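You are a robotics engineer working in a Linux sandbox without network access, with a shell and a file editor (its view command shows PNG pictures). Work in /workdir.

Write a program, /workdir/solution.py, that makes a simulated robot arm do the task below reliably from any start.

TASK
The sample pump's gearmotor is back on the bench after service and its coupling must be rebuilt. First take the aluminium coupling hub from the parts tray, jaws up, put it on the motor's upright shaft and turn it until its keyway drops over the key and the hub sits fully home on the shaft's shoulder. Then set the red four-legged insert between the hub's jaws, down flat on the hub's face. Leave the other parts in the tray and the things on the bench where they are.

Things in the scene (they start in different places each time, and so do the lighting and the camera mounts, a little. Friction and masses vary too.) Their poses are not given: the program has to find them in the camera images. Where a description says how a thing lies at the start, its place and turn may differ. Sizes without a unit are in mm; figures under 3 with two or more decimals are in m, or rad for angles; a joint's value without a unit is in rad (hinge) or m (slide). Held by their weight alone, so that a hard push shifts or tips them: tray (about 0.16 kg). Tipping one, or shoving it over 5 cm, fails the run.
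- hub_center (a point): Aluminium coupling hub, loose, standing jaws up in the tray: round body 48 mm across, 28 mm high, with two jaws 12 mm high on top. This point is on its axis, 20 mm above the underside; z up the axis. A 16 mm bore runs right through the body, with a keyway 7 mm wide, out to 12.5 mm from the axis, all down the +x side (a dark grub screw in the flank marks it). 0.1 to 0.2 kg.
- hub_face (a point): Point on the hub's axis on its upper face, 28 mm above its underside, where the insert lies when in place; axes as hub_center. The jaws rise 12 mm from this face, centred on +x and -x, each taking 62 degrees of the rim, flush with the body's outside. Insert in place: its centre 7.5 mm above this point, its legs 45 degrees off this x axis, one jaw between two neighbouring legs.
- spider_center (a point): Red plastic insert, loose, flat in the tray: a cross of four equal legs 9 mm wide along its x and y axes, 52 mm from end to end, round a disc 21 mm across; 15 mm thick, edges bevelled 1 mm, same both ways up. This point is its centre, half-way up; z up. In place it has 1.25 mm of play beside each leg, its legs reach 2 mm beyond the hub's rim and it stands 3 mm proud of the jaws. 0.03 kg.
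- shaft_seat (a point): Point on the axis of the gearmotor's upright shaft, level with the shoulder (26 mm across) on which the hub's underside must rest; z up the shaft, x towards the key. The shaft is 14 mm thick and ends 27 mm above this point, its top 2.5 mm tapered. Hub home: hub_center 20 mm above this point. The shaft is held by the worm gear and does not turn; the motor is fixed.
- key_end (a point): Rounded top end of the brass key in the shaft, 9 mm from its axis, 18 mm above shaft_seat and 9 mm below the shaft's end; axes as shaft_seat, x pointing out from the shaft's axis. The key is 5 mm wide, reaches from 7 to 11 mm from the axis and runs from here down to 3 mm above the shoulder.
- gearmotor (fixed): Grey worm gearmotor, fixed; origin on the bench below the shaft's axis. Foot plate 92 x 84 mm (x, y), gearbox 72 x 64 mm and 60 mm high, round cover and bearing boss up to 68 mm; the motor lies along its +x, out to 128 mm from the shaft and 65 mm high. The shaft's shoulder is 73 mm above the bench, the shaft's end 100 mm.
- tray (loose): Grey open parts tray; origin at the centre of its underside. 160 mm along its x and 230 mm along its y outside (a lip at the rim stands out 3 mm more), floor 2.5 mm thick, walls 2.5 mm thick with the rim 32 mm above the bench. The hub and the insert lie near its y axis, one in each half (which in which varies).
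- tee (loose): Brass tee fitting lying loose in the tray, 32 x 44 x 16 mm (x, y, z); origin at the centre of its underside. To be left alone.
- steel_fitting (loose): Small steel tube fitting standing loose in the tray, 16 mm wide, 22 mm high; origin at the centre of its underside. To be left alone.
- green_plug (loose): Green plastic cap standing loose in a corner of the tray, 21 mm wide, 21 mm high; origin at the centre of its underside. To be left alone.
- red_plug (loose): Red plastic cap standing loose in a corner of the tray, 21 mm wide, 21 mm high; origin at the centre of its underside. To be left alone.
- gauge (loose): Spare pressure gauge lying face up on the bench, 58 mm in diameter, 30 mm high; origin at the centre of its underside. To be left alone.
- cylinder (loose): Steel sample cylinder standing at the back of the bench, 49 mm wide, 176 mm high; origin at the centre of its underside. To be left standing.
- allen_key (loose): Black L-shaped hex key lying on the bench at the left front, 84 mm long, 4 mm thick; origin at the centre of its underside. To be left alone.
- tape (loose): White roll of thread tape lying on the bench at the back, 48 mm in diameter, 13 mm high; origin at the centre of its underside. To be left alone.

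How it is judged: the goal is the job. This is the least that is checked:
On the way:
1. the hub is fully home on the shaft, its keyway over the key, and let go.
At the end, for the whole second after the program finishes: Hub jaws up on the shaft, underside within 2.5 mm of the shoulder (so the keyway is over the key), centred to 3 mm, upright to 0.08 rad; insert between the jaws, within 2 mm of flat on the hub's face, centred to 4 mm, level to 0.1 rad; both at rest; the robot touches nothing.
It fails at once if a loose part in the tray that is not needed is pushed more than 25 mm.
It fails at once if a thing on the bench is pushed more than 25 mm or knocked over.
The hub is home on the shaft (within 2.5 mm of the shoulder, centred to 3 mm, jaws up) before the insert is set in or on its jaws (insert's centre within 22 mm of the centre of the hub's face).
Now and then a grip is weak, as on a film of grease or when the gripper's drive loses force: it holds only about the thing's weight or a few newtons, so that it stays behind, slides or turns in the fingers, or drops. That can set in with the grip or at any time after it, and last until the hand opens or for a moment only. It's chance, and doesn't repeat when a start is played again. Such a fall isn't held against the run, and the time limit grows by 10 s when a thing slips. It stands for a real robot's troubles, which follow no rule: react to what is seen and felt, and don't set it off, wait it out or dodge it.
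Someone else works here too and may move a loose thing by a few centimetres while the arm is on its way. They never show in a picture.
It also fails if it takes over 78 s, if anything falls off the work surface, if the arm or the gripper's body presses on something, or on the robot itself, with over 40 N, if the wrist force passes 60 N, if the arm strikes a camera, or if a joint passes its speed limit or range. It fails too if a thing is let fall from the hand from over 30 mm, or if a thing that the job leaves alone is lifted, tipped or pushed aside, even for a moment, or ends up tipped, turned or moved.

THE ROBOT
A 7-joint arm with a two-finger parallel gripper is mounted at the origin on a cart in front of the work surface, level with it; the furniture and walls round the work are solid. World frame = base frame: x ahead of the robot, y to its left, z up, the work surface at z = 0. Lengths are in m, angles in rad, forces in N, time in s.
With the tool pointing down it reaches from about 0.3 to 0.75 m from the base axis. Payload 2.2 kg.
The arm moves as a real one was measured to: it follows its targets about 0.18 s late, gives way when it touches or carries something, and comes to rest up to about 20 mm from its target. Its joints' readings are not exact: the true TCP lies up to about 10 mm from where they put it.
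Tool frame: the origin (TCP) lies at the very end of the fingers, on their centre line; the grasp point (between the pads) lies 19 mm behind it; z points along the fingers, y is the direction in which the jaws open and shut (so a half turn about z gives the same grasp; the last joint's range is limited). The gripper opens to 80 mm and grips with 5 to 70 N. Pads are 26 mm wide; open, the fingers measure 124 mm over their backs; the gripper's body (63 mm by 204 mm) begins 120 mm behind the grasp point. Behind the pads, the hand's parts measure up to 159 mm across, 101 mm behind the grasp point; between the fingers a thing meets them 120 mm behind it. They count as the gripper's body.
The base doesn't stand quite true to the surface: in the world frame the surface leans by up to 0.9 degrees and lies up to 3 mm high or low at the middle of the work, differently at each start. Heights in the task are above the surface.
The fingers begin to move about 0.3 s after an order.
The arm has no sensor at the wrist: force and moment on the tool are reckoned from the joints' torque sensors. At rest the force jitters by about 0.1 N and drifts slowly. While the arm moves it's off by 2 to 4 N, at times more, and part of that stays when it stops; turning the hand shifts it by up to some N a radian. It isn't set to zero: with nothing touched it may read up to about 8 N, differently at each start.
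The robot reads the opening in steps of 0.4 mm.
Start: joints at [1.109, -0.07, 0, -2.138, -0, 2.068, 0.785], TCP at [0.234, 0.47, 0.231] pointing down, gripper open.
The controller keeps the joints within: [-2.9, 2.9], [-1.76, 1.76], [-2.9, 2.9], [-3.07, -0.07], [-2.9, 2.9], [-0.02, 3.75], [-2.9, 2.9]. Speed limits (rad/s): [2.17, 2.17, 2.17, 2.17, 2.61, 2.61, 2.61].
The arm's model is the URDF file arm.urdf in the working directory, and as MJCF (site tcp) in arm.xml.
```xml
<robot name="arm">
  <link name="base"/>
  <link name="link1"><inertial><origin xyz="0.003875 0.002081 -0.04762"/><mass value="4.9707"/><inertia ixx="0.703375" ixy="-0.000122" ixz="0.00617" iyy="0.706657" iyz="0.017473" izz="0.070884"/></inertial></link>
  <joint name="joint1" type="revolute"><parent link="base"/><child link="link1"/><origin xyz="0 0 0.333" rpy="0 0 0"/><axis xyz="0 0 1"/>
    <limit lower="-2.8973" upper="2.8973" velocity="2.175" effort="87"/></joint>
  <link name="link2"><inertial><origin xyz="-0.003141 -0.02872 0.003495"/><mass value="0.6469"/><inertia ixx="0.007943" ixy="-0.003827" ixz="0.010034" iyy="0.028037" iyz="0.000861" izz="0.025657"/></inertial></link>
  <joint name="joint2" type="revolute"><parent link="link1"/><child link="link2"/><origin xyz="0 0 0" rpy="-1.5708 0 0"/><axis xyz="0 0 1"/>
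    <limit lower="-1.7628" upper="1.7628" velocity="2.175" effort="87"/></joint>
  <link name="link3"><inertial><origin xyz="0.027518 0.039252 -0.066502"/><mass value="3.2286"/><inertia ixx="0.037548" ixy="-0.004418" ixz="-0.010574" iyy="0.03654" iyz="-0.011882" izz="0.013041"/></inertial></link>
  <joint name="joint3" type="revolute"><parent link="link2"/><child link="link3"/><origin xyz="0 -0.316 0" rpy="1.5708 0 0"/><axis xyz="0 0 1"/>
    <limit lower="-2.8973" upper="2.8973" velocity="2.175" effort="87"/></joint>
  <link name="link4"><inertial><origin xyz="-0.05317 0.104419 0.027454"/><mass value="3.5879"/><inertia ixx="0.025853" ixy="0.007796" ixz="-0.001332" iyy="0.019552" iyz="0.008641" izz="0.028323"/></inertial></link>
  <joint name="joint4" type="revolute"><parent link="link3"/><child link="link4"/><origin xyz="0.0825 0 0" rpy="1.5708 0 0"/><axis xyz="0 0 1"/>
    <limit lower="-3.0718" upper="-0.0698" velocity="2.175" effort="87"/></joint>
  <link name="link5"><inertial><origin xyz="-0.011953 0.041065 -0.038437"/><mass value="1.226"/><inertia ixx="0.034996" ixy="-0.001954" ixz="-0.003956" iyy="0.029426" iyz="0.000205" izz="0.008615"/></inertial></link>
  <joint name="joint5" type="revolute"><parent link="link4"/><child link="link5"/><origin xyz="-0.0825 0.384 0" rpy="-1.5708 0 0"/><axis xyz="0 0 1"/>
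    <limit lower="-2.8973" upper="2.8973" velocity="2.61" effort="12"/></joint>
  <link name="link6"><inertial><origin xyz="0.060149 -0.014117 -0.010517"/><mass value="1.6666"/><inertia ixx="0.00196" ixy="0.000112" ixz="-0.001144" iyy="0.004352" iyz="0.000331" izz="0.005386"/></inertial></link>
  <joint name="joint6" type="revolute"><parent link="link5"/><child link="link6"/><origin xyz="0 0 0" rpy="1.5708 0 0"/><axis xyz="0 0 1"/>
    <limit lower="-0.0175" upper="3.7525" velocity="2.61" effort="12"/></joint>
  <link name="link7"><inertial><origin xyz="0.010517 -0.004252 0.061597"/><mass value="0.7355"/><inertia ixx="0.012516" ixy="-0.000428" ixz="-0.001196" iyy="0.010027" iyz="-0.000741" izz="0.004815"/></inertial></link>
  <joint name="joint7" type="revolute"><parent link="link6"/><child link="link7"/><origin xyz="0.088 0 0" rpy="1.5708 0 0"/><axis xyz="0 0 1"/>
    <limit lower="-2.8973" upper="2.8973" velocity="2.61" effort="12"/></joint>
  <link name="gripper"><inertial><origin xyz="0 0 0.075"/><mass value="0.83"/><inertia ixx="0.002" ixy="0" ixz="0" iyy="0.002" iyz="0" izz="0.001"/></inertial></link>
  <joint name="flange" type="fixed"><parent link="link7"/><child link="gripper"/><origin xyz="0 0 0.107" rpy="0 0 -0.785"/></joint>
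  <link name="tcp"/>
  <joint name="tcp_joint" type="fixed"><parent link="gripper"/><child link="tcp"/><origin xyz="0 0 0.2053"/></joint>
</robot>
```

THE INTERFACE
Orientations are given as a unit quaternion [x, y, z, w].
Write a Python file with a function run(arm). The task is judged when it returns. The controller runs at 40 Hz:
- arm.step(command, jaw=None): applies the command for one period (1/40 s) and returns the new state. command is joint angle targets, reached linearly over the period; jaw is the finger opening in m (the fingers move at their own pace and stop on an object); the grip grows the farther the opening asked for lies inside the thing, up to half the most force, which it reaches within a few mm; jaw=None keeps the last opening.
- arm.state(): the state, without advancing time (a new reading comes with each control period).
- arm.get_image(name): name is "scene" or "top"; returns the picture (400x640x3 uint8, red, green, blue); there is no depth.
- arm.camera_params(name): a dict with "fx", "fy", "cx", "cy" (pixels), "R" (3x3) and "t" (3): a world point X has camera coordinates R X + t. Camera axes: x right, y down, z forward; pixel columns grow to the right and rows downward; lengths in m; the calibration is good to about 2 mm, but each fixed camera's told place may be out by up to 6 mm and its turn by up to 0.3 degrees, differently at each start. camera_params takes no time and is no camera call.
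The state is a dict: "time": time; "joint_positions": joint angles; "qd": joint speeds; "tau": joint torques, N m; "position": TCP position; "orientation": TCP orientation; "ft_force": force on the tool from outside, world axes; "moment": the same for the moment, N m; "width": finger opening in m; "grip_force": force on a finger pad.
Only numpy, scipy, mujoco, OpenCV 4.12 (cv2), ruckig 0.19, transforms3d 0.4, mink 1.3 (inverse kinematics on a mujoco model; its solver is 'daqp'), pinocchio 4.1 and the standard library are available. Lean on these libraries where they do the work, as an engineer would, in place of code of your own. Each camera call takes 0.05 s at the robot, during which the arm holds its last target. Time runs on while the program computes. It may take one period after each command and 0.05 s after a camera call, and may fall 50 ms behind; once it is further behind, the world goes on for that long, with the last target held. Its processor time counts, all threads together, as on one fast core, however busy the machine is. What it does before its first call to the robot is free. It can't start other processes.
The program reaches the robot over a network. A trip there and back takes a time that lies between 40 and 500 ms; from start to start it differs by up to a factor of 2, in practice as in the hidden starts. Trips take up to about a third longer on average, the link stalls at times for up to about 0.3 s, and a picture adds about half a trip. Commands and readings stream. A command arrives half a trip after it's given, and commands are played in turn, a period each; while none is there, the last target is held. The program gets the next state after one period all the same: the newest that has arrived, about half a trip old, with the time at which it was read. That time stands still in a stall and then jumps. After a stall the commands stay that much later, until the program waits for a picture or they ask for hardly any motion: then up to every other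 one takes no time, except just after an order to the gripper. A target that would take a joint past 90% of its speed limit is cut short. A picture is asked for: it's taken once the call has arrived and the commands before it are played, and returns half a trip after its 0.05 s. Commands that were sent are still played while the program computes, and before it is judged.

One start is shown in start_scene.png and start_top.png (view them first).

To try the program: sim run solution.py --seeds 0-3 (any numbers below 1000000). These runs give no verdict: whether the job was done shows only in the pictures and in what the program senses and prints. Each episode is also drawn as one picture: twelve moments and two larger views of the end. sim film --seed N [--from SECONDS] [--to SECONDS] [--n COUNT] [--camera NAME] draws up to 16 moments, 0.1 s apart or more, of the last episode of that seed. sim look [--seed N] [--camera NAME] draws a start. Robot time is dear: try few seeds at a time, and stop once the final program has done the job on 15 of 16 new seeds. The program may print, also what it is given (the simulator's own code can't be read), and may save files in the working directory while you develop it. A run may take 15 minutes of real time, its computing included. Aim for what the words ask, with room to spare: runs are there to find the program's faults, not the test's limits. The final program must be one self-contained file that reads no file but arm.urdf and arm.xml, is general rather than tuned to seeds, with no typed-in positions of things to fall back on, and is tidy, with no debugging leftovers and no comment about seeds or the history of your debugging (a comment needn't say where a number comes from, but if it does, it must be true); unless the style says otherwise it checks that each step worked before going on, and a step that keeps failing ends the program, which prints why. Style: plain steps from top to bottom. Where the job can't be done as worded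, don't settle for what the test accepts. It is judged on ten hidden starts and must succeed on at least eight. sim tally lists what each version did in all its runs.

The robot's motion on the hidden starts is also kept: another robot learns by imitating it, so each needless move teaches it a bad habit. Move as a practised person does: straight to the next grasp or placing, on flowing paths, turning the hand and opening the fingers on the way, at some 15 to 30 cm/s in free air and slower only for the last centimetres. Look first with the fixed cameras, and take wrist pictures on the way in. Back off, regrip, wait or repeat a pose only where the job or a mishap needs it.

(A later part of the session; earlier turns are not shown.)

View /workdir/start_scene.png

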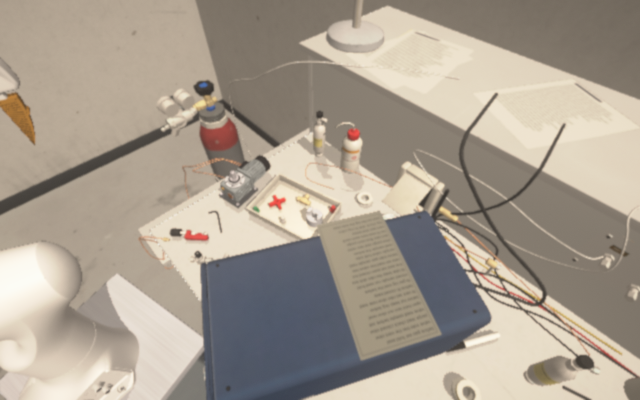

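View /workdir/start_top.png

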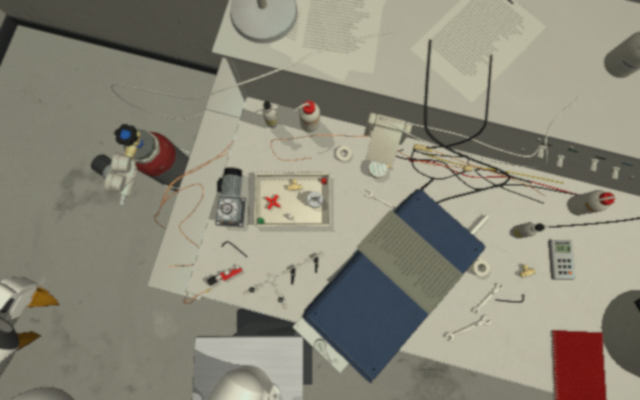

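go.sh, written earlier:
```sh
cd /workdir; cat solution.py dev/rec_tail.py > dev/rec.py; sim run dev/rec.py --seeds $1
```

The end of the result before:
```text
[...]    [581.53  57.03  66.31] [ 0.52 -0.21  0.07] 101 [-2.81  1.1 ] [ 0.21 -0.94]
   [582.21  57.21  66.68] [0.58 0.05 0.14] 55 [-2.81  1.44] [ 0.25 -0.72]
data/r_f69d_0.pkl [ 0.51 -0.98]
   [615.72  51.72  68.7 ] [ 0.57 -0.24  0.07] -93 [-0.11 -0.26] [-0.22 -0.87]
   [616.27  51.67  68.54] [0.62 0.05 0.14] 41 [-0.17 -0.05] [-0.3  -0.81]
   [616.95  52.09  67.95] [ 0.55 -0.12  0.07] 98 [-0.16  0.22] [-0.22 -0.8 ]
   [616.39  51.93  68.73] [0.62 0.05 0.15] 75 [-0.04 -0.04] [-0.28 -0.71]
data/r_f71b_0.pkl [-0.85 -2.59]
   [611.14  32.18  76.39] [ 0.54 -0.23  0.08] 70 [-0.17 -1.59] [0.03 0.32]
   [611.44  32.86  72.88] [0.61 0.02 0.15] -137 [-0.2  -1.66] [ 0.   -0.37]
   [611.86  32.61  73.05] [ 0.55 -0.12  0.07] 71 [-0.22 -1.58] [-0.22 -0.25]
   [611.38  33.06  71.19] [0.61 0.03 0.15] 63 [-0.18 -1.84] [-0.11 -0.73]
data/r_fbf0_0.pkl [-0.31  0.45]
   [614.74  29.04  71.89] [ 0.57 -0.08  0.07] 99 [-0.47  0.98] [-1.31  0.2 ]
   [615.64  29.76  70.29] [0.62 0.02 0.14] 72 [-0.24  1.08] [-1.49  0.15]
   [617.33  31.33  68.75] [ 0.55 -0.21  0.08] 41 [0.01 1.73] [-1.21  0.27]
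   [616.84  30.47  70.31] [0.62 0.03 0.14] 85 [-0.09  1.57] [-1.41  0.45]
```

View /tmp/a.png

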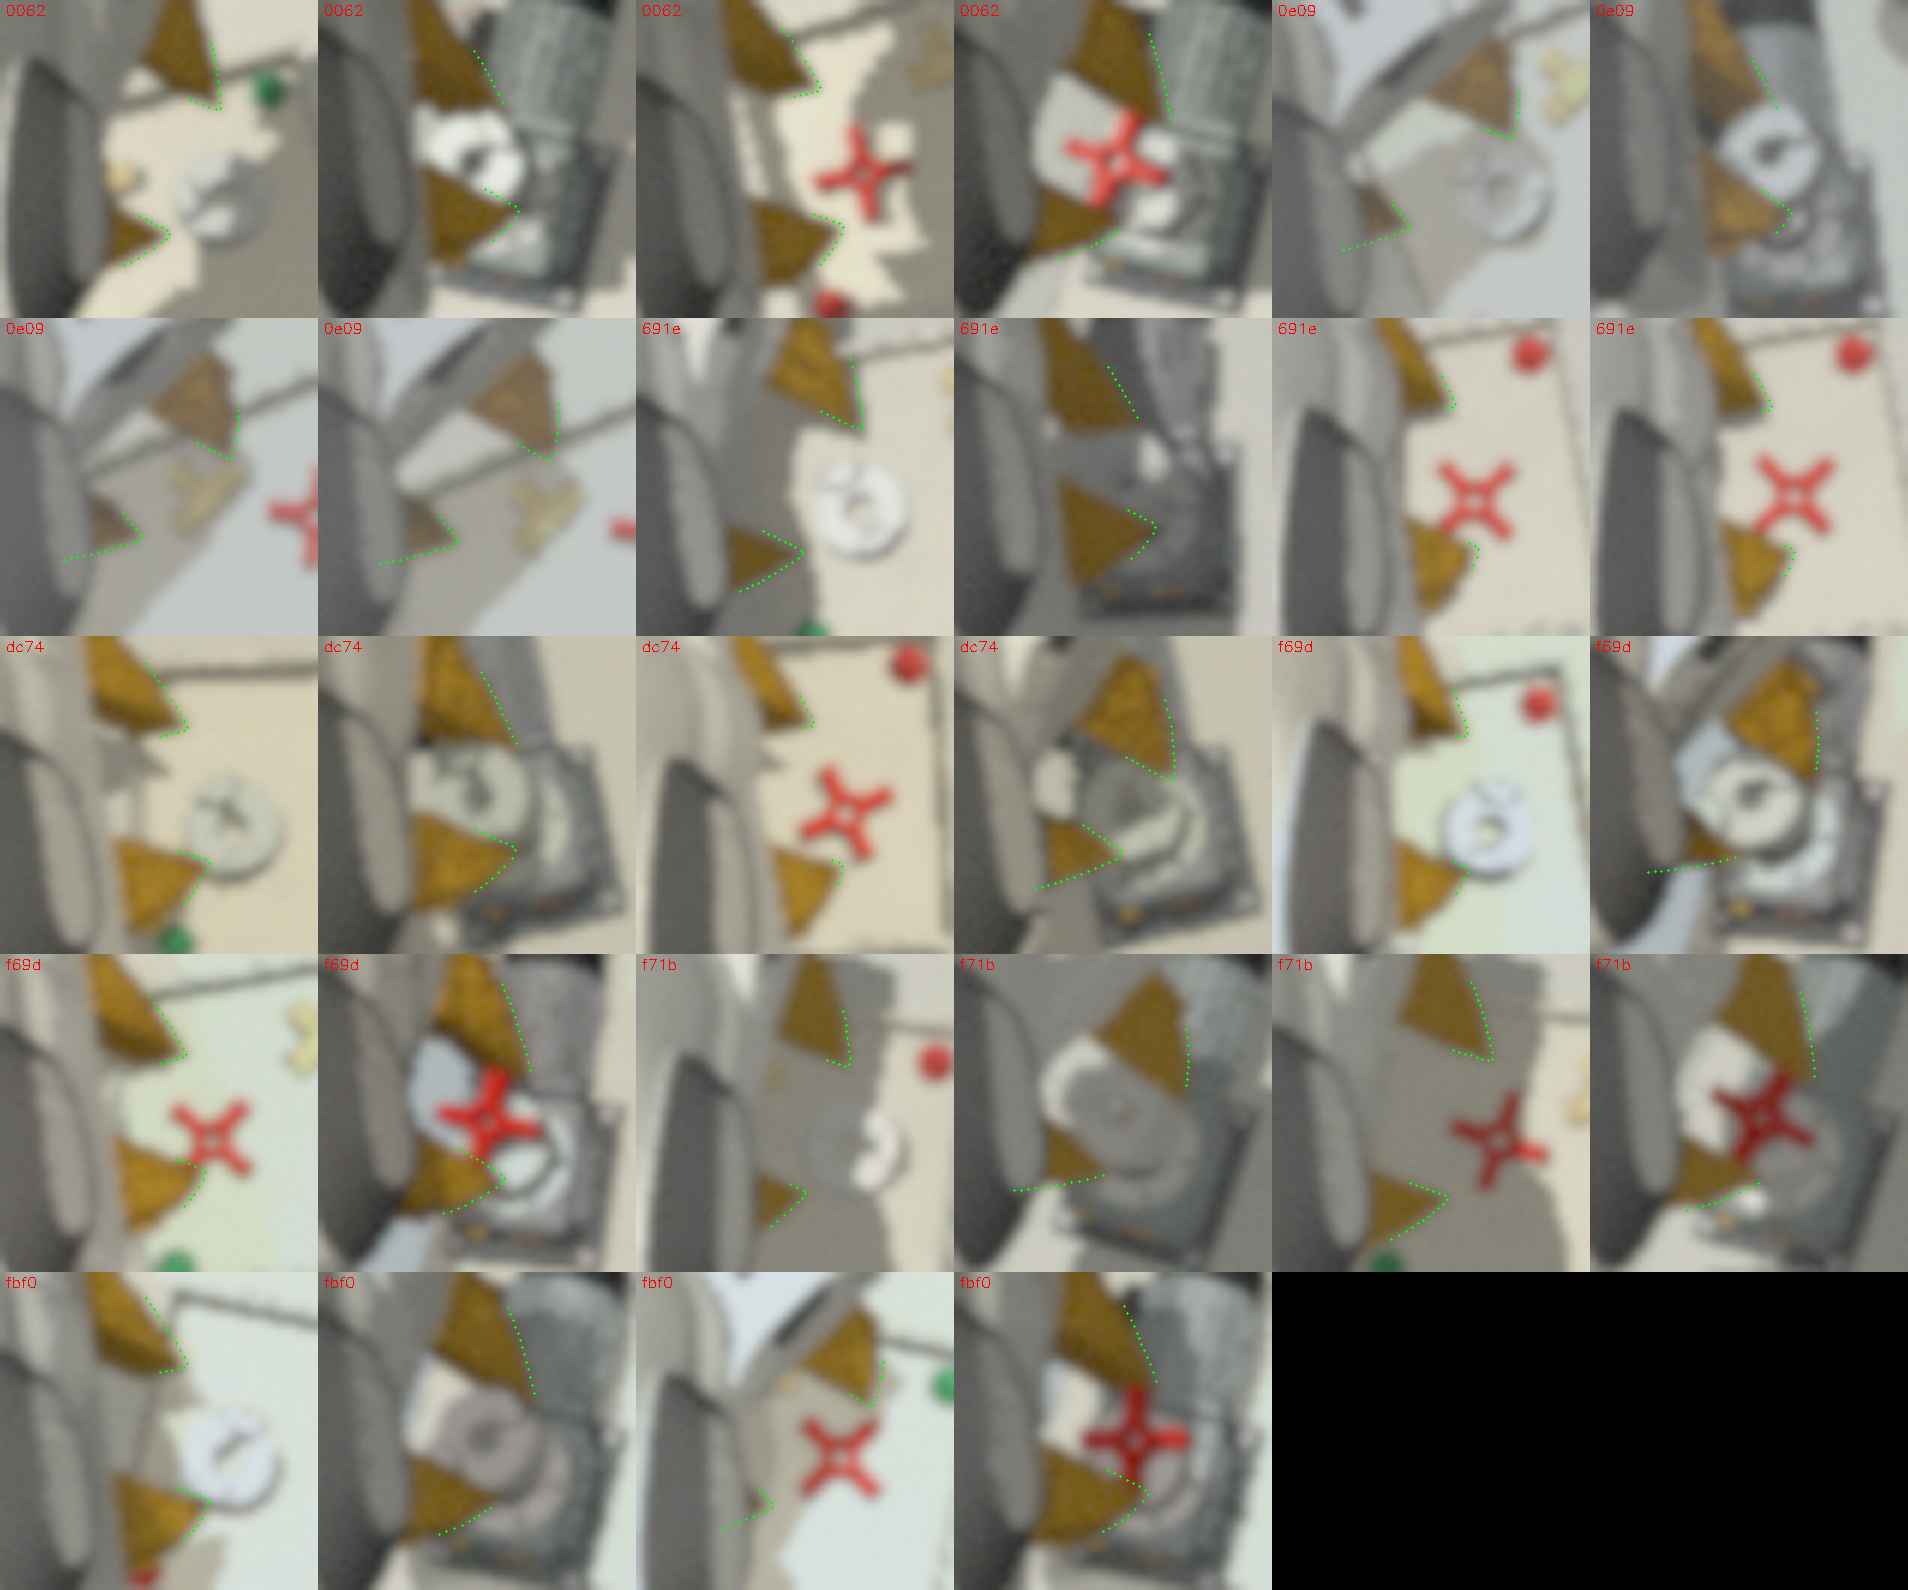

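```bash
cd /workdir && cat -n solution.py | sed -n 1,620p
```

```bash
cd /workdir && cat -n solution.py | sed -n 620,1300p
```

```bash
cd /workdir && sim tally; ls dev data pics; cat dev/go.sh dev/rec_tail.py
```

```text
     1	"""Rebuild the sample pump's coupling: the hub on to the keyed shaft, then the insert between its jaws.
     2	
     3	The parts are measured by drawing their shapes and matching the drawings to the pictures. The orange
     4	fingers, seen by both cameras just before each grasp and placing, tie the cameras to the arm's own
     5	readings. The last millimetres are done by touch. Poses are in m and rad, drawn shapes in mm.
     6	"""
     7	from collections import deque, namedtuple
     8	
     9	import cv2
    10	import mujoco
    11	import numpy as np
    12	import ruckig
    13	from scipy.spatial.transform import Rotation
    14	
    15	cv2.setNumThreads(1)
    16	UP = np.array([0., 0., 1.])
    17	
    18	# Heights above the bench
    19	TRAY_FLOOR, TRAY_RIM, SEAL, SHOULDER, SHAFT_END = .0025, .032, .068, .073, .100
    20	HUB_FACE, JAW_TOP = .028, .040  # above the hub's underside
    21	
    22	# width: across the gripped faces; tips: how far above the part's underside the fingers end
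    23	Part = namedtuple('Part', 'name width height top tips weight')
    24	HUB = Part('hub', .048, HUB_FACE, JAW_TOP, .012, 1.5)
    25	INSERT = Part('insert', .052, .015, .015, .002, .3)
    26	
    27	Tray = namedtuple('Tray', 'centre axes caps')
    28	TRAY_HALF = np.array([.0775, .1125])  # inside
    29	
    30	
    31	class Failed(Exception):
    32	    """A step that cannot be completed."""
    33	
    34	
    35	class Mishap(Exception):
    36	    """Something went wrong that another try may put right."""
    37	
    38	
    39	class Lost(Mishap):
    40	    """The part is not where it was last seen."""
    41	
    42	
    43	def wrap(angle, period=2 * np.pi):
    44	    return (angle + period / 2) % period - period / 2
    45	
    46	
    47	def turn(yaw):
    48	    c, s = np.cos(yaw), np.sin(yaw)
    49	    return np.array([[c, -s, 0], [s, c, 0], [0, 0, 1]])
    50	
    51	
    52	def arc(radius, start=0, stop=360, n=24, closed=False):
    53	    t = np.radians(np.linspace(start, stop, n, endpoint=closed))
    54	    return radius * np.c_[np.cos(t), np.sin(t)]
    55	
    56	
    57	def at(xy, z):
    58	    """Points xy lifted to height z."""
    59	    xy = np.asarray(xy, float)
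    60	    return np.concatenate([xy, np.full(xy.shape[:-1] + (1,), z)], -1)
    61	
    62	
    63	# ---------------------------------------------------------------------------------------- the arm
    64	
    65	DT = 1 / 40
    66	MODEL = mujoco.MjModel.from_xml_path('arm.xml')
    67	DATA = mujoco.MjData(MODEL)
    68	FLANGE = MODEL.body('gripper').id
    69	
    70	# The arm's response, fitted to logged motion: springs and dampers in the joints and at the flange,
    71	# dry friction, a steady torque error, a sag in N and a delay in periods.
    72	JOINT_SPRING, JOINT_DAMPER = np.diag([40., 30, 50, 25, 35, 25, 10]), np.diag([4., 6, 5, 5, 3, 2, 1])
    73	FLANGE_SPRING, FLANGE_DAMPER = np.diag([400.] * 3 + [15.] * 3), np.diag([37.] * 3 + [2.] * 3)
    74	FRICTION = np.array([.78, 1.09, .56, 1., .68, .56, .51])
    75	TORQUE_ERROR = np.array([-.38, 0, 0, 0, 0, -.22, 0])
    76	SAG, DELAY = 3., 7
    77	
    78	# What must be added to the joints' readings, fitted to pictures of the fingers
    79	READING_ERROR = np.array([0, -.0072, .0015, -.0063, .034, -.0014, -.0195])
    80	WRIST_LIMIT = 2.75
    81	
    82	
    83	def kinematics(q):
    84	    """The TCP's place and turn, and Jacobians at the TCP and at the flange."""
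    85	    DATA.qpos[:] = q
    86	    mujoco.mj_forward(MODEL, DATA)
    87	    tcp, flange = np.zeros((6, 7)), np.zeros((6, 7))
    88	    mujoco.mj_jacSite(MODEL, DATA, tcp[:3], tcp[3:], 0)
    89	    mujoco.mj_jacBody(MODEL, DATA, flange[:3], flange[3:], FLANGE)
    90	    return DATA.site_xpos[0].copy(), DATA.site_xmat[0].reshape(3, 3).copy(), tcp, flange
    91	
    92	
    93	def joint_step(jacobian, twist, third=0.):
    94	    """The joint motion for a small motion of the TCP and of the (redundant) third joint."""
    95	    return np.linalg.solve(np.vstack([jacobian, np.eye(7)[2]]), np.r_[twist, third])
    96	
    97	
    98	def hand_axes(yaw, lean=0.):
    99	    """The hand pointing down, turned by yaw, its wrist leaning to the left by lean."""
   100	    return Rotation.from_rotvec([-lean, 0, 0]).as_matrix() @ turn(yaw) @ np.diag([1, -1, -1])
   101	
   102	
   103	def joints_for(pose, q):
   104	    """The joint angles near q for a pose (x, y, z, yaw, lean)."""
   105	    axes = hand_axes(*pose[3:])
   106	    for _ in range(10):
   107	        place, now, jacobian, _ = kinematics(q)
   108	        miss = np.r_[pose[:3] - place, Rotation.from_matrix(axes @ now.T).as_rotvec()]
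   109	        q = q + joint_step(jacobian, miss, -q[2])
   110	        if abs(miss).max() < 1e-3:
   111	            break
   112	    return q
   113	
   114	
   115	def yaw_range(place):
   116	    """The turns of the upright hand that the last joint allows at a place."""
   117	    middle = np.pi / 4 + np.arctan2(place[1], place[0])
   118	    return middle - WRIST_LIMIT, middle + WRIST_LIMIT
   119	
   120	
   121	def leg(change, speed, spin):
   122	    """How far along a straight leg of a move the hand is after each period, from 0 to 1."""
   123	    length, angle = np.linalg.norm(change[:3]) + 1e-4, np.hypot(change[3], 3 * change[4]) + 1e-3
   124	    plan, trajectory = ruckig.InputParameter(1), ruckig.Trajectory(1)
   125	    plan.current_position, plan.target_position = [0.], [1.]
   126	    plan.max_velocity = [min(speed / length, spin / angle)]
   127	    plan.max_acceleration = [min(.7 / length, 5 / angle)]
   128	    plan.max_jerk = [min(3.5 / length, 25 / angle)]
   129	    ruckig.Ruckig(1).calculate(plan, trajectory)
   130	    times = np.arange(DT, trajectory.duration + DT, DT)
   131	    return np.array([trajectory.at_time(min(t, trajectory.duration))[0][0] for t in times])
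   132	
   133	
   134	class Hand:
   135	    """Makes the soft, sticky arm follow poses (x, y, z, yaw, lean)."""
   136	
   137	    def __init__(self, arm):
   138	        self.arm = arm
   139	        self.read(arm.state())
   140	        self.pose = np.r_[self.place, np.arctan2(self.axes[1, 0], self.axes[0, 0]), 0.]
   141	        self.past = deque([joints_for(self.pose, self.joints)] * 10, 10)
   142	        self.speed, self.trim, self.friction = np.zeros((3, 7))
   143	        self.jaw, self.part, self.late = .08, None, False
   144	
   145	    def read(self, state):
   146	        self.state, self.joints = state, state['joint_positions'] + READING_ERROR
   147	        self.place, self.axes, _, _ = kinematics(self.joints)
   148	
   149	    @property
   150	    def yaw(self):
   151	        return self.pose[3] + wrap(np.arctan2(self.axes[1, 0], self.axes[0, 0]) - self.pose[3])
   152	
   153	    def step(self, pose, correct='all'):
   154	        """One period. correct names the errors to be fought: 'all', 'level' (not height) or 'none'."""
   155	        self.pose = np.array(pose, float)
   156	        q = joints_for(self.pose, self.past[-1])
   157	        speed = (q - self.past[-1]) / DT
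   158	        self.past.append(q)
   159	        _, _, tcp, flange = kinematics(q)
   160	        spring = JOINT_SPRING + flange.T @ FLANGE_SPRING @ flange
   161	        damper = JOINT_DAMPER + flange.T @ FLANGE_DAMPER @ flange
   162	        inertia = np.zeros(7)
   163	        mujoco.mj_mulM(MODEL, DATA, inertia, np.clip((speed - self.speed) / DT, -6, 6))
   164	        self.speed = speed
   165	
   166	        # Being a little early or late along the path is the network's doing, not an error.
   167	        error = self.past[-DELAY] - self.joints
   168	        along = (self.past[1 - DELAY] - self.past[-1 - DELAY]) / (2 * DT)
   169	        error -= along * np.clip(along @ spring @ error / (along @ spring @ along + 1e-9), -DT, DT)
   170	        if correct == 'level':
   171	            error -= joint_step(tcp, np.r_[UP, 0, 0, 0]) * (tcp[2] @ error)
   172	        pace = np.linalg.norm(tcp[:3] @ (q - self.past[0])) / (9 * DT)
   173	        error = np.clip(error, -.03, .03) / (1 + (pace / .15) ** 2) * (correct != 'none' and not self.late)
   174	
   175	        self.trim = np.clip(self.trim + 2 * DT * spring @ error, -3 * FRICTION, 3 * FRICTION)
   176	        self.friction += .6 * (FRICTION * np.tanh(speed / .006 + error / .0015) - self.friction)
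   177	        weight = SAG + (self.part.weight if self.part else 0)
   178	        torque = (damper @ speed + inertia + self.friction + self.trim + TORQUE_ERROR
   179	                  + weight * flange[2] + .7 * spring @ error)
   180	        before = self.state['time']
   181	        self.read(self.arm.step(q - READING_ERROR + np.linalg.solve(spring, torque), self.jaw))
   182	
   183	        # A stall leaves the commands running late; waiting for a picture clears the backlog.
   184	        self.late |= abs(self.state['time'] - before - DT) > .9 * DT
   185	        if self.late and self.state['time'] > before and pace < .06:
   186	            self.picture('top')
   187	
   188	    def picture(self, name):
   189	        image = self.arm.get_image(name)
   190	        self.read(self.arm.state())
   191	        self.late = False
   192	        self.past.extend([self.past[-1]] * self.past.maxlen)
   193	        return image
   194	
   195	    def relax(self, z=None):
   196	        """Take the pose that the hand has as the one it should have, but for the height z if given."""
   197	        self.pose = np.r_[self.place[:2], self.place[2] if z is None else z, self.yaw, self.pose[4]]
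   198	        self.past.extend([joints_for(self.pose, self.past[-1])] * self.past.maxlen)
   199	        self.speed = np.zeros(7)
   200	
   201	    def path(self, *legs, spin=1.9):
   202	        """Poses along legs (pose, speed, overlap); a leg starts overlap seconds before the last one ends."""
   203	        start, end, spans = self.pose, 0, []
   204	        for pose, speed, overlap in legs:
   205	            change = np.asarray(pose, float) - start
   206	            share = leg(change, speed, spin)
   207	            first = max(end - min(round(overlap / DT), len(share)), 0)
   208	            spans.append((first, share, change))
   209	            start, end = start + change, first + len(share)
   210	        return self.pose + sum(np.outer(np.r_[np.zeros(first), share, np.ones(end - first - len(share))], change)
   211	                               for first, share, change in spans)
   212	
   213	    def follow(self, poses, until=lambda: False):
   214	        """Pass through poses; if until() comes true, brake and return False."""
   215	        for pose in poses:
   216	            stride = pose - self.pose
   217	            self.step(pose)
   218	            if until():
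   219	                for share in np.linspace(.9, 0, 8):
   220	                    self.step(self.pose + share * stride)
   221	                return False
   222	        return True
   223	
   224	    def descend(self, poses, limit):
   225	        """Pass through poses; if something pushes back with more than limit, stop at once and return False."""
   226	        free = self.state['ft_force'][2]
   227	        for pose in poses:
   228	            self.step(pose)
   229	            if self.state['ft_force'][2] - free > limit:
   230	                self.relax()
   231	                return False
   232	        return True
   233	
   234	    def settle(self):
   235	        """Wait until the arm has played the commands on their way and stands still."""
   236	        for n in range(40):
   237	            self.step(self.pose)
   238	            if n >= 3 and not self.late and abs(self.state['qd']).max() < .025:
   239	                break
   240	
   241	    def press(self, pose, stretch, lowest, correct):
   242	        """One period of going down at pose, leaning on what is met with the arm's spring stretched."""
   243	        z = min(self.pose[2], max(self.pose[2] - .045 * DT, self.place[2] - stretch, lowest - .005))
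   244	        self.step(np.r_[pose[:2], z, pose[3:]], correct)
   245	
   246	    def sink(self, stretch, lowest):
   247	        """Go down, giving way sideways, until the hand stops or reaches the height lowest."""
   248	        heights = deque(maxlen=7)
   249	        for _ in range(160):
   250	            self.press(self.pose, stretch, lowest, 'none')
   251	            if not self.late and self.pose[2] < max(self.place[2] - .9 * stretch, lowest - .004):
   252	                heights.append(self.place[2])
   253	            if self.place[2] < lowest or (len(heights) == heights.maxlen and np.ptp(heights) < .0002):
   254	                break
   255	
   256	    def feel(self, poses, stretch):
   257	        """Slide along poses, pressing down, until the part has 'dropped' or is 'caught' against turning."""
   258	        top, trim, twist = self.place[2], self.trim, self.state['moment'][2]
   259	        outcome = None
   260	        for pose in [*poses, *[poses[-1]] * 4]:
   261	            self.press(pose, stretch, top - .02, 'level')
   262	            if self.place[2] < top - .002 or abs(self.state['moment'][2] - twist) > .55:
   263	                outcome = 'dropped' if self.place[2] < top - .002 else 'caught'
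   264	                self.relax(self.pose[2])
   265	                break
   266	        self.trim = trim
   267	        return outcome
   268	
   269	    def has(self, part):
   270	        """Whether the fingers stand on the part."""
   271	        return abs(self.state['width'] - (part.width - .002)) < .005
   272	
   273	    def slipping(self):
   274	        return self.part is not None and (self.state['grip_force'] < 15 or not self.has(self.part))
   275	
   276	    def close_on(self, part):
   277	        self.jaw = part.width - .012
   278	        for _ in range(50):
   279	            self.step(self.pose)
   280	            if self.state['grip_force'] > 20 or self.state['width'] < self.jaw + .002:
   281	                break
   282	        if self.state['grip_force'] < 20 or not self.has(part):
   283	            raise Mishap(f'the fingers got no firm grip on the {part.name}')
   284	        self.part = part
   285	
   286	    def start_opening(self, opening):
   287	        """Stop pressing and tell the fingers to open."""
   288	        self.relax()
   289	        self.jaw, self.part = opening, None
   290	        self.step(self.pose, 'none')
   291	
   292	    def finish_opening(self):
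   293	        for _ in range(60):
   294	            if self.state['width'] > self.jaw - .008:
   295	                break
   296	            self.step(self.pose, 'none')
   297	        self.relax()
   298	
   299	
   300	# ------------------------------------------------------------------------------------ the cameras
   301	
   302	GRID = .002  # of the plan views
   303	REACH = np.stack(np.meshgrid(np.arange(.30, .80, GRID), np.arange(-.45, .35, GRID), indexing='ij'), -1)
   304	
   305	# A finger in mm, measured from pictures: its thickness at distances from its tip, and half its width
< truncated lines 306-355 >
...local[..., 2:] * self.focal + self.centre
   356	
   357	    def ray(self, uv):
   358	        direction = at((uv - self.centre) / self.focal, 1) @ self.R
   359	        return direction / np.linalg.norm(direction, axis=-1, keepdims=True)
   360	
   361	    def point(self, uv, z):
   362	        """The points at heights z that are seen at uv."""
   363	        ray = self.ray(uv)
   364	        return self.origin + ray * np.expand_dims((z - self.origin[2]) / ray[..., 2], -1)
   365	
   366	    def plan(self, xy, z):
   367	        """The picture laid out on the grid xy at height z."""
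   368	        return sample(self.image, self.project(at(xy, z)))
   369	
   370	    def finger_outline(self, hand):
   371	        """Points a pixel apart on the edges of the fingers that nothing hides, and the outward normals there."""
   372	        def seen(corners):
   373	            return self.project(hand.place + corners @ hand.axes.T / 1000).astype(np.float32)
   374	
   375	        eye = hand.axes.T @ self.ray(self.project(hand.place))
   376	        points, normals = [], []
   377	        for side in -1, 1:
   378	            uv = seen(finger(side, hand.state['width']))
   379	            blocks = [finger(-side, hand.state['width']), HAND_BODY]
   380	            if hand.part and side * eye[1] > -.1:
   381	                blocks.append(1000 * around(hand.part.tips * UP, hand.part.width / 2, -hand.part.top, 0))
   382	            blocks = [cv2.convexHull(seen(block)) for block in blocks]
   383	            hull = cv2.convexHull(uv, returnPoints=False)[:, 0]
   384	            for i, j in zip(hull, np.roll(hull, -1)):
   385	                if min(i, j) < len(uv) - 4:
   386	                    edge = uv[j] - uv[i]
   387	                    n = max(int(np.hypot(*edge)), 1)
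   388	                    for p in uv[i] + np.outer((np.arange(n) + .5) / n, edge):
   389	                        if all(cv2.pointPolygonTest(block, p.tolist(), True) < -1.5 for block in blocks):
   390	                            points.append(p)
   391	                            normals.append(np.array([edge[1], -edge[0]]) / np.hypot(*edge))
   392	        return np.array(points), np.array(normals)
   393	
   394	    def align(self, hand, drift):
   395	        """Shift the camera's model to put the fingers where the picture shows them: one step of a Kalman filter.
   396	
   397	        drift is how many pixels the shift may have changed by since the last time."""
   398	        self.doubt = self.doubt + drift ** 2 * np.eye(2)
   399	        prior = np.linalg.inv(self.doubt)
   400	        points, normals = self.finger_outline(hand)
   401	        if len(points) == 0:
   402	            return
   403	        grey = np.median(self.image[::8, ::8], (0, 1))
   404	        span = np.linspace(-1, 1, 21) * 3 * max(np.sqrt(self.doubt.max()), 1)
   405	        shifts = np.stack(np.meshgrid(span, span), -1).reshape(-1, 1, 2)
   406	        within, beyond = (orangeness(sample(self.image, points + shifts + d * normals), grey) for d in (-1.5, 1.5))
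   407	        shift = shifts[(within * (1 - beyond)).sum(1).argmax(), 0]
   408	
   409	        across, light = np.arange(-2.5, 2.6, .5), linear(self.image)
   410	        for _ in range(5):
   411	            uv = (points + shift)[:, None] + normals[:, None] * across[:, None]
   412	            ends, profile = orangeness(sample(self.image, uv[:, [0, -1]]), grey), sample(light, uv)
   413	            profile = profile - profile[:, -1:]
   414	            step = profile[:, 0]
   415	            share = np.einsum('nsc,nc->ns', profile, step) / ((step ** 2).sum(1, keepdims=True) + 1)
   416	            mixed = np.linalg.norm(profile - np.clip(share, 0, 1)[..., None] * step[:, None], axis=2).max(1)
   417	            clean = (ends[:, 0] > .8) & (ends[:, 1] < .5) & (mixed < .2 * np.linalg.norm(step, axis=1))
   418	            miss = share.sum(1) / 2 - 2.75
   419	            weight = clean / (1 + (miss / .4) ** 2)
   420	            known = (normals.T * weight) @ normals + .1 * np.eye(2)
   421	            shift = shift + np.linalg.solve(known, normals.T @ (weight * miss))
   422	        self.doubt = np.linalg.inv(prior + known)
   423	        self.centre = self.centre + self.doubt @ known @ shift
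   424	        print('align', self.name, clean.sum(), shift, self.centre)
   425	
   426	
   427	def triangulate(cameras, pixels):
   428	    across = [np.eye(3) - np.outer(ray, ray) for ray in (c.ray(uv) for c, uv in zip(cameras, pixels))]
   429	    return np.linalg.solve(sum(across), sum(a @ c.origin for a, c in zip(across, cameras)))
   430	
   431	
   432	# ------------------------------------------------------------------- matching drawings to pictures
   433	
   434	FINE = 5  # drawn points per pixel
   435	
   436	
   437	class Patch:
   438	    """The pixels of a picture that show the convex hull of some points."""
   439	
   440	    def __init__(self, camera, points, channels=np.eye(3)):
   441	        uv = camera.project(points)
   442	        self.camera, self.corner = camera, np.floor(uv.min(0)) - 3
   443	        self.size = tuple((np.ceil(uv.max(0)) + 4 - self.corner).astype(int))
   444	        mask = np.zeros(self.size[::-1], np.uint8)
   445	        cv2.fillConvexPoly(mask, cv2.convexHull(np.rint(16 * (uv - self.corner)).astype(np.int32)), 1, shift=4)
   446	        self.mask = mask > 0
   447	        pixels = np.argwhere(self.mask)[:, ::-1] + self.corner
   448	        self.colours = linear(sample(camera.image, pixels[None])[0]) @ channels
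   449	        self.colours -= self.colours.mean(0)
   450	        self.slopes = (pixels - pixels.mean(0)) / pixels.std(0)
   451	        self.weight = np.ones((len(pixels), 1))
   452	
   453	    def misfit(self, sketch):
   454	        """What is left of the pixels when each of the sketch's paints is given its best colour."""
   455	        paints = ['ground', *sorted({paint for face in sketch.faces for paint in face} - {'ground'})]
   456	        table = np.array([[face.get(paint, 0) for paint in paints] for face in sketch.faces], np.float32)
   457	        cover = cv2.resize(table[sketch.canvas], self.size, interpolation=cv2.INTER_AREA)
   458	        cover = cv2.GaussianBlur(cover, (0, 0), self.camera.blur)[self.mask]
   459	        cover = np.c_[cover, self.slopes * cover[:, :1]]
   460	        weighted = cover * self.weight
   461	        colours = np.linalg.solve(weighted.T @ weighted + .01 * np.eye(cover.shape[1]),
   462	                                  weighted.T @ (self.colours * self.weight))
   463	        self.paints = dict(zip(paints, colours))
   464	        return self.colours - cover @ colours
   465	
   466	    def cost(self, sketch):
   467	        return np.log1p((self.misfit(sketch) ** 2).mean(1) / 36).sum()
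   468	
   469	
   470	class Sketch:
   471	    """A drawing, made from back to front, of a thing whose frame is at place with the given axes."""
   472	
   473	    def __init__(self, patch, place, axes):
   474	        self.patch, self.place, self.axes = patch, place, axes
   475	        self.eye = axes.T @ (patch.camera.origin - place)
   476	        self.canvas = np.zeros((patch.size[1] * FINE, patch.size[0] * FINE), np.uint8)
   477	        self.faces = [{'ground': 1}]
   478	
   479	    def dots(self, points):
   480	        uv = self.patch.camera.project(self.place + points @ self.axes.T / 1000)
   481	        return np.rint(16 * ((uv - self.patch.corner + .5) * FINE - .5)).astype(np.int32)
   482	
   483	    def fill(self, *outlines, **paints):
   484	        cv2.fillPoly(self.canvas, [self.dots(o) for o in outlines], len(self.faces), shift=4)
   485	        self.faces.append(paints)
   486	
   487	    def solid(self, *points, **paints):
   488	        cv2.fillConvexPoly(self.canvas, cv2.convexHull(self.dots(np.vstack(points))), len(self.faces), shift=4)
   489	        self.faces.append(paints)
   490	
   491	    def walls(self, outline, low, high, sun=None):
   492	        """The upright faces to the right of an outline, shaded by a light leaning towards sun if one is given."""
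   493	        ahead = np.roll(outline, -1, 0)
   494	        normals = (ahead - outline) @ [[0, -1], [1, 0]]
   495	        normals /= np.linalg.norm(normals, axis=1, keepdims=True)
   496	        facing = normals @ self.eye[:2] / np.linalg.norm(self.eye)
   497	        quads = self.dots(np.stack([at(outline, low), at(ahead, low), at(ahead, high), at(outline, high)], 1))
   498	        lit = None if sun is None else np.maximum(normals @ sun, 0) / (np.hypot(*sun) + .1)
   499	        for i in np.argsort((outline + ahead) @ self.eye[:2]):
   500	            if facing[i] > 0:
   501	                cv2.fillConvexPoly(self.canvas, quads[i], len(self.faces), shift=4)
   502	                self.faces.append({'wall': 1} if sun is None else {'side': 1, 'lit': lit[i], 'facing': facing[i]})
   503	
   504	
   505	def best_of(patch, draw, guesses):
   506	    return np.array(min(guesses, key=lambda x: patch.cost(draw(patch, x))), float)
   507	
   508	
   509	def refine(patches, draw, x, steps, rounds):
   510	    """Robust Gauss-Newton on the entries of x whose step is not zero; returns x and its cost."""
   511	    nudges = np.diag(steps)[np.nonzero(steps)]
   512	
   513	    def misfit(y):
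   514	        return np.concatenate([(p.misfit(draw(p, y)) * p.weight).ravel() for p in patches])
   515	
   516	    for _ in range(rounds):
   517	        for p in patches:
   518	            p.weight = (1 + (p.misfit(draw(p, x)) ** 2).mean(1, keepdims=True) / 36) ** -.5
   519	        slopes = np.stack([misfit(x + nudge) - misfit(x - nudge) for nudge in nudges], 1) / 2
   520	        change = np.linalg.solve(slopes.T @ slopes + 20 * np.eye(len(nudges)), slopes.T @ misfit(x))
   521	        x = x - np.clip(change, -3, 3) @ nudges
   522	    return x, sum(p.cost(draw(p, x)) for p in patches)
   523	
   524	
   525	# Shapes as they match the pictures best: drawing fattens a face a little, and edges are chamfered.
   526	RIM = arc(23.6, n=32)
   527	BORE = np.r_[arc(8, 334, 26, 13, True), [[12.5, 3.5], [12.5, -3.5]]]
   528	JAW = np.r_[arc(23.6, -29.7, 29.7, 6, True), arc(13.2, 16.4, -16.4, 3, True)]
   529	LEG = np.array([[9.3, -4.2], [25.7, -4.2], [25.7, 4.2], [9.3, 4.2]])
   530	CROSS = np.vstack([LEG @ turn(k * np.pi / 2)[:2, :2].T for k in range(4)])
   531	SUNS = np.r_[[[0, 0]], arc(.15, n=6), arc(.4, n=8), arc(.8, n=10), arc(1.3, n=12)]
   532	
   533	
   534	def draw_hub(patch, x):
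   535	    """x: place of the underside's centre, yaw, lean of the light."""
   536	    sketch = Sketch(patch, x[:3], turn(x[3]))
   537	    sun = x[4:] @ sketch.axes[:2, :2]
   538	    jaws = sorted([JAW, -JAW], key=lambda jaw: jaw[0] @ sketch.eye[:2])
   539	    sketch.solid(at(RIM, 0), at(RIM - 28 * sun, 0), shadow=1)
   540	    for jaw in jaws:
   541	        sketch.solid(at(jaw - 28 * sun, 0), at(jaw - 40 * sun, 0), shadow=1)
   542	    area, spot = cv2.intersectConvexConvex(np.float32(arc(8)), np.float32(arc(8) - 28 * sun))
   543	    if area > 0:
   544	        sketch.fill(at(spot[:, 0], 0), ground=1)
   545	    sketch.walls(BORE, 0, 28)
   546	    sketch.walls(RIM, 1, 28, sun)
   547	    if sketch.eye[0] > .02:
   548	        sketch.fill(np.c_[np.full(8, 24), arc(3.7, n=8) + [0, 12]], side=1, screw=1)
   549	    sketch.fill(at(RIM, 28), at(BORE, 28), face=1)
   550	    face, unshaded = sketch.canvas == len(sketch.faces) - 1, sketch.canvas.copy()
   551	    for jaw in jaws:
   552	        sketch.solid(at(jaw, 28), at(jaw - 12 * sun, 28), shade=1)
   553	    sketch.canvas = np.where(face, sketch.canvas, unshaded)
   554	    for jaw in jaws:
   555	        sketch.walls(jaw, 28, 39.3, sun)
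   556	        sketch.fill(at(jaw, 39.3), face=1)
   557	    return sketch
   558	
   559	
   560	def draw_shaft(patch, x):
   561	    """x: place of the seal's centre, the motor's yaw, lean of the light."""
   562	    sketch = Sketch(patch, x[:3], np.eye(3))
   563	    sun = x[4:]
   564	    for radius, low, high in (30, -8, -4), (19.5, -4, 0):
   565	        sketch.solid(at(arc(radius), low), at(arc(radius), high), edge=1)
   566	        sketch.fill(at(arc(radius), high), cover=1)
   567	    sketch.fill(*[at(arc(2.2, n=6) + bolt, -3) @ turn(x[3]).T for bolt in arc(25, 30, 390, 6)], bolt=1)
   568	    sketch.solid(at(arc(7), -3), at(arc(7) - 34 * sun, -3), shade=1)
   569	    sketch.fill(at(arc(17), .5), seal=1)
   570	    sketch.walls(arc(12.6), .5, 5, sun)
   571	    sketch.fill(at(arc(12.6), 5), steel=1)
   572	    sketch.solid(at(arc(6.5), 5), at(arc(6.5) - sun * min(27, 7 / (np.hypot(*sun) + 1e-6)), 5), side=1)
   573	    sketch.walls(arc(7, n=16), 5, 30.5, sun)
   574	    sketch.fill(at(arc(5), 31.5), steel=1)
   575	    return sketch
   576	
   577	
   578	def draw_key(patch, x):
   579	    """x: place of the seal's centre, the key's yaw."""
   580	    sketch = Sketch(patch, x[:3], turn(x[3]))
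   581	    key = np.array([[7, -2.5], [11, -2.5], [11, 2.5], [7, 2.5]])
   582	    shapes = [(key, 8, 22.5, 'key'), (arc(6.7, n=16), 5, 30.5, 'ground')]
   583	    for outline, low, high, paint in shapes[::-1 if sketch.eye[0] > 0 else 1]:
   584	        sketch.solid(at(outline, low), at(outline, high), **{paint: 1})
   585	    return sketch
   586	
   587	
   588	def draw_insert(patch, x, axes=np.eye(3), hand=None):
   589	    """x: place of the underside's centre, and yaw about the given axes' z; held by hand if one is given."""
   590	    sketch = Sketch(patch, x[:3], axes @ turn(x[3]))
   591	    fingers = [] if hand is None else [
   592	        (1000 * (hand.place - x[:3]) + finger(side, hand.state['width']) @ hand.axes.T) @ sketch.axes for side in (-1, 1)]
   593	    in_front = [shape[0, 1] * sketch.eye[1] > 0 for shape in fingers]
   594	    for shape, front in zip(fingers, in_front):
   595	        if not front:
   596	            sketch.solid(shape, finger=1)
   597	    sketch.walls(CROSS, .5, 14.5)
   598	    sketch.fill(at(CROSS, 14.5), face=1)
   599	    sketch.fill(at(arc(3.5, n=8), 14.5), hole=1)
   600	    for shape, front in zip(fingers, in_front):
   601	        if front:
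   602	            sketch.solid(shape, finger=1)
   603	    return sketch
   604	
   605	
   606	RED = np.array([[1.], [-.5], [-.5]])
   607	YELLOW = np.array([[.5], [.5], [-1.]])
   608	
   609	
   610	# ----------------------------------------------------------------------------------- finding things
   611	
   612	def kernel(radius):
   613	    """The x and y, in mm, of the cells of a square filter."""
   614	    span = 1000 * GRID * np.arange(-round(radius / 1000 / GRID), round(radius / 1000 / GRID) + 1)
   615	    return np.meshgrid(span, span, indexing='ij')
   616	
   617	
   618	def correlate(plan, weights):
   619	    return cv2.filter2D(np.float32(plan), -1, np.float32(weights), borderType=cv2.BORDER_REPLICATE)
   620
```

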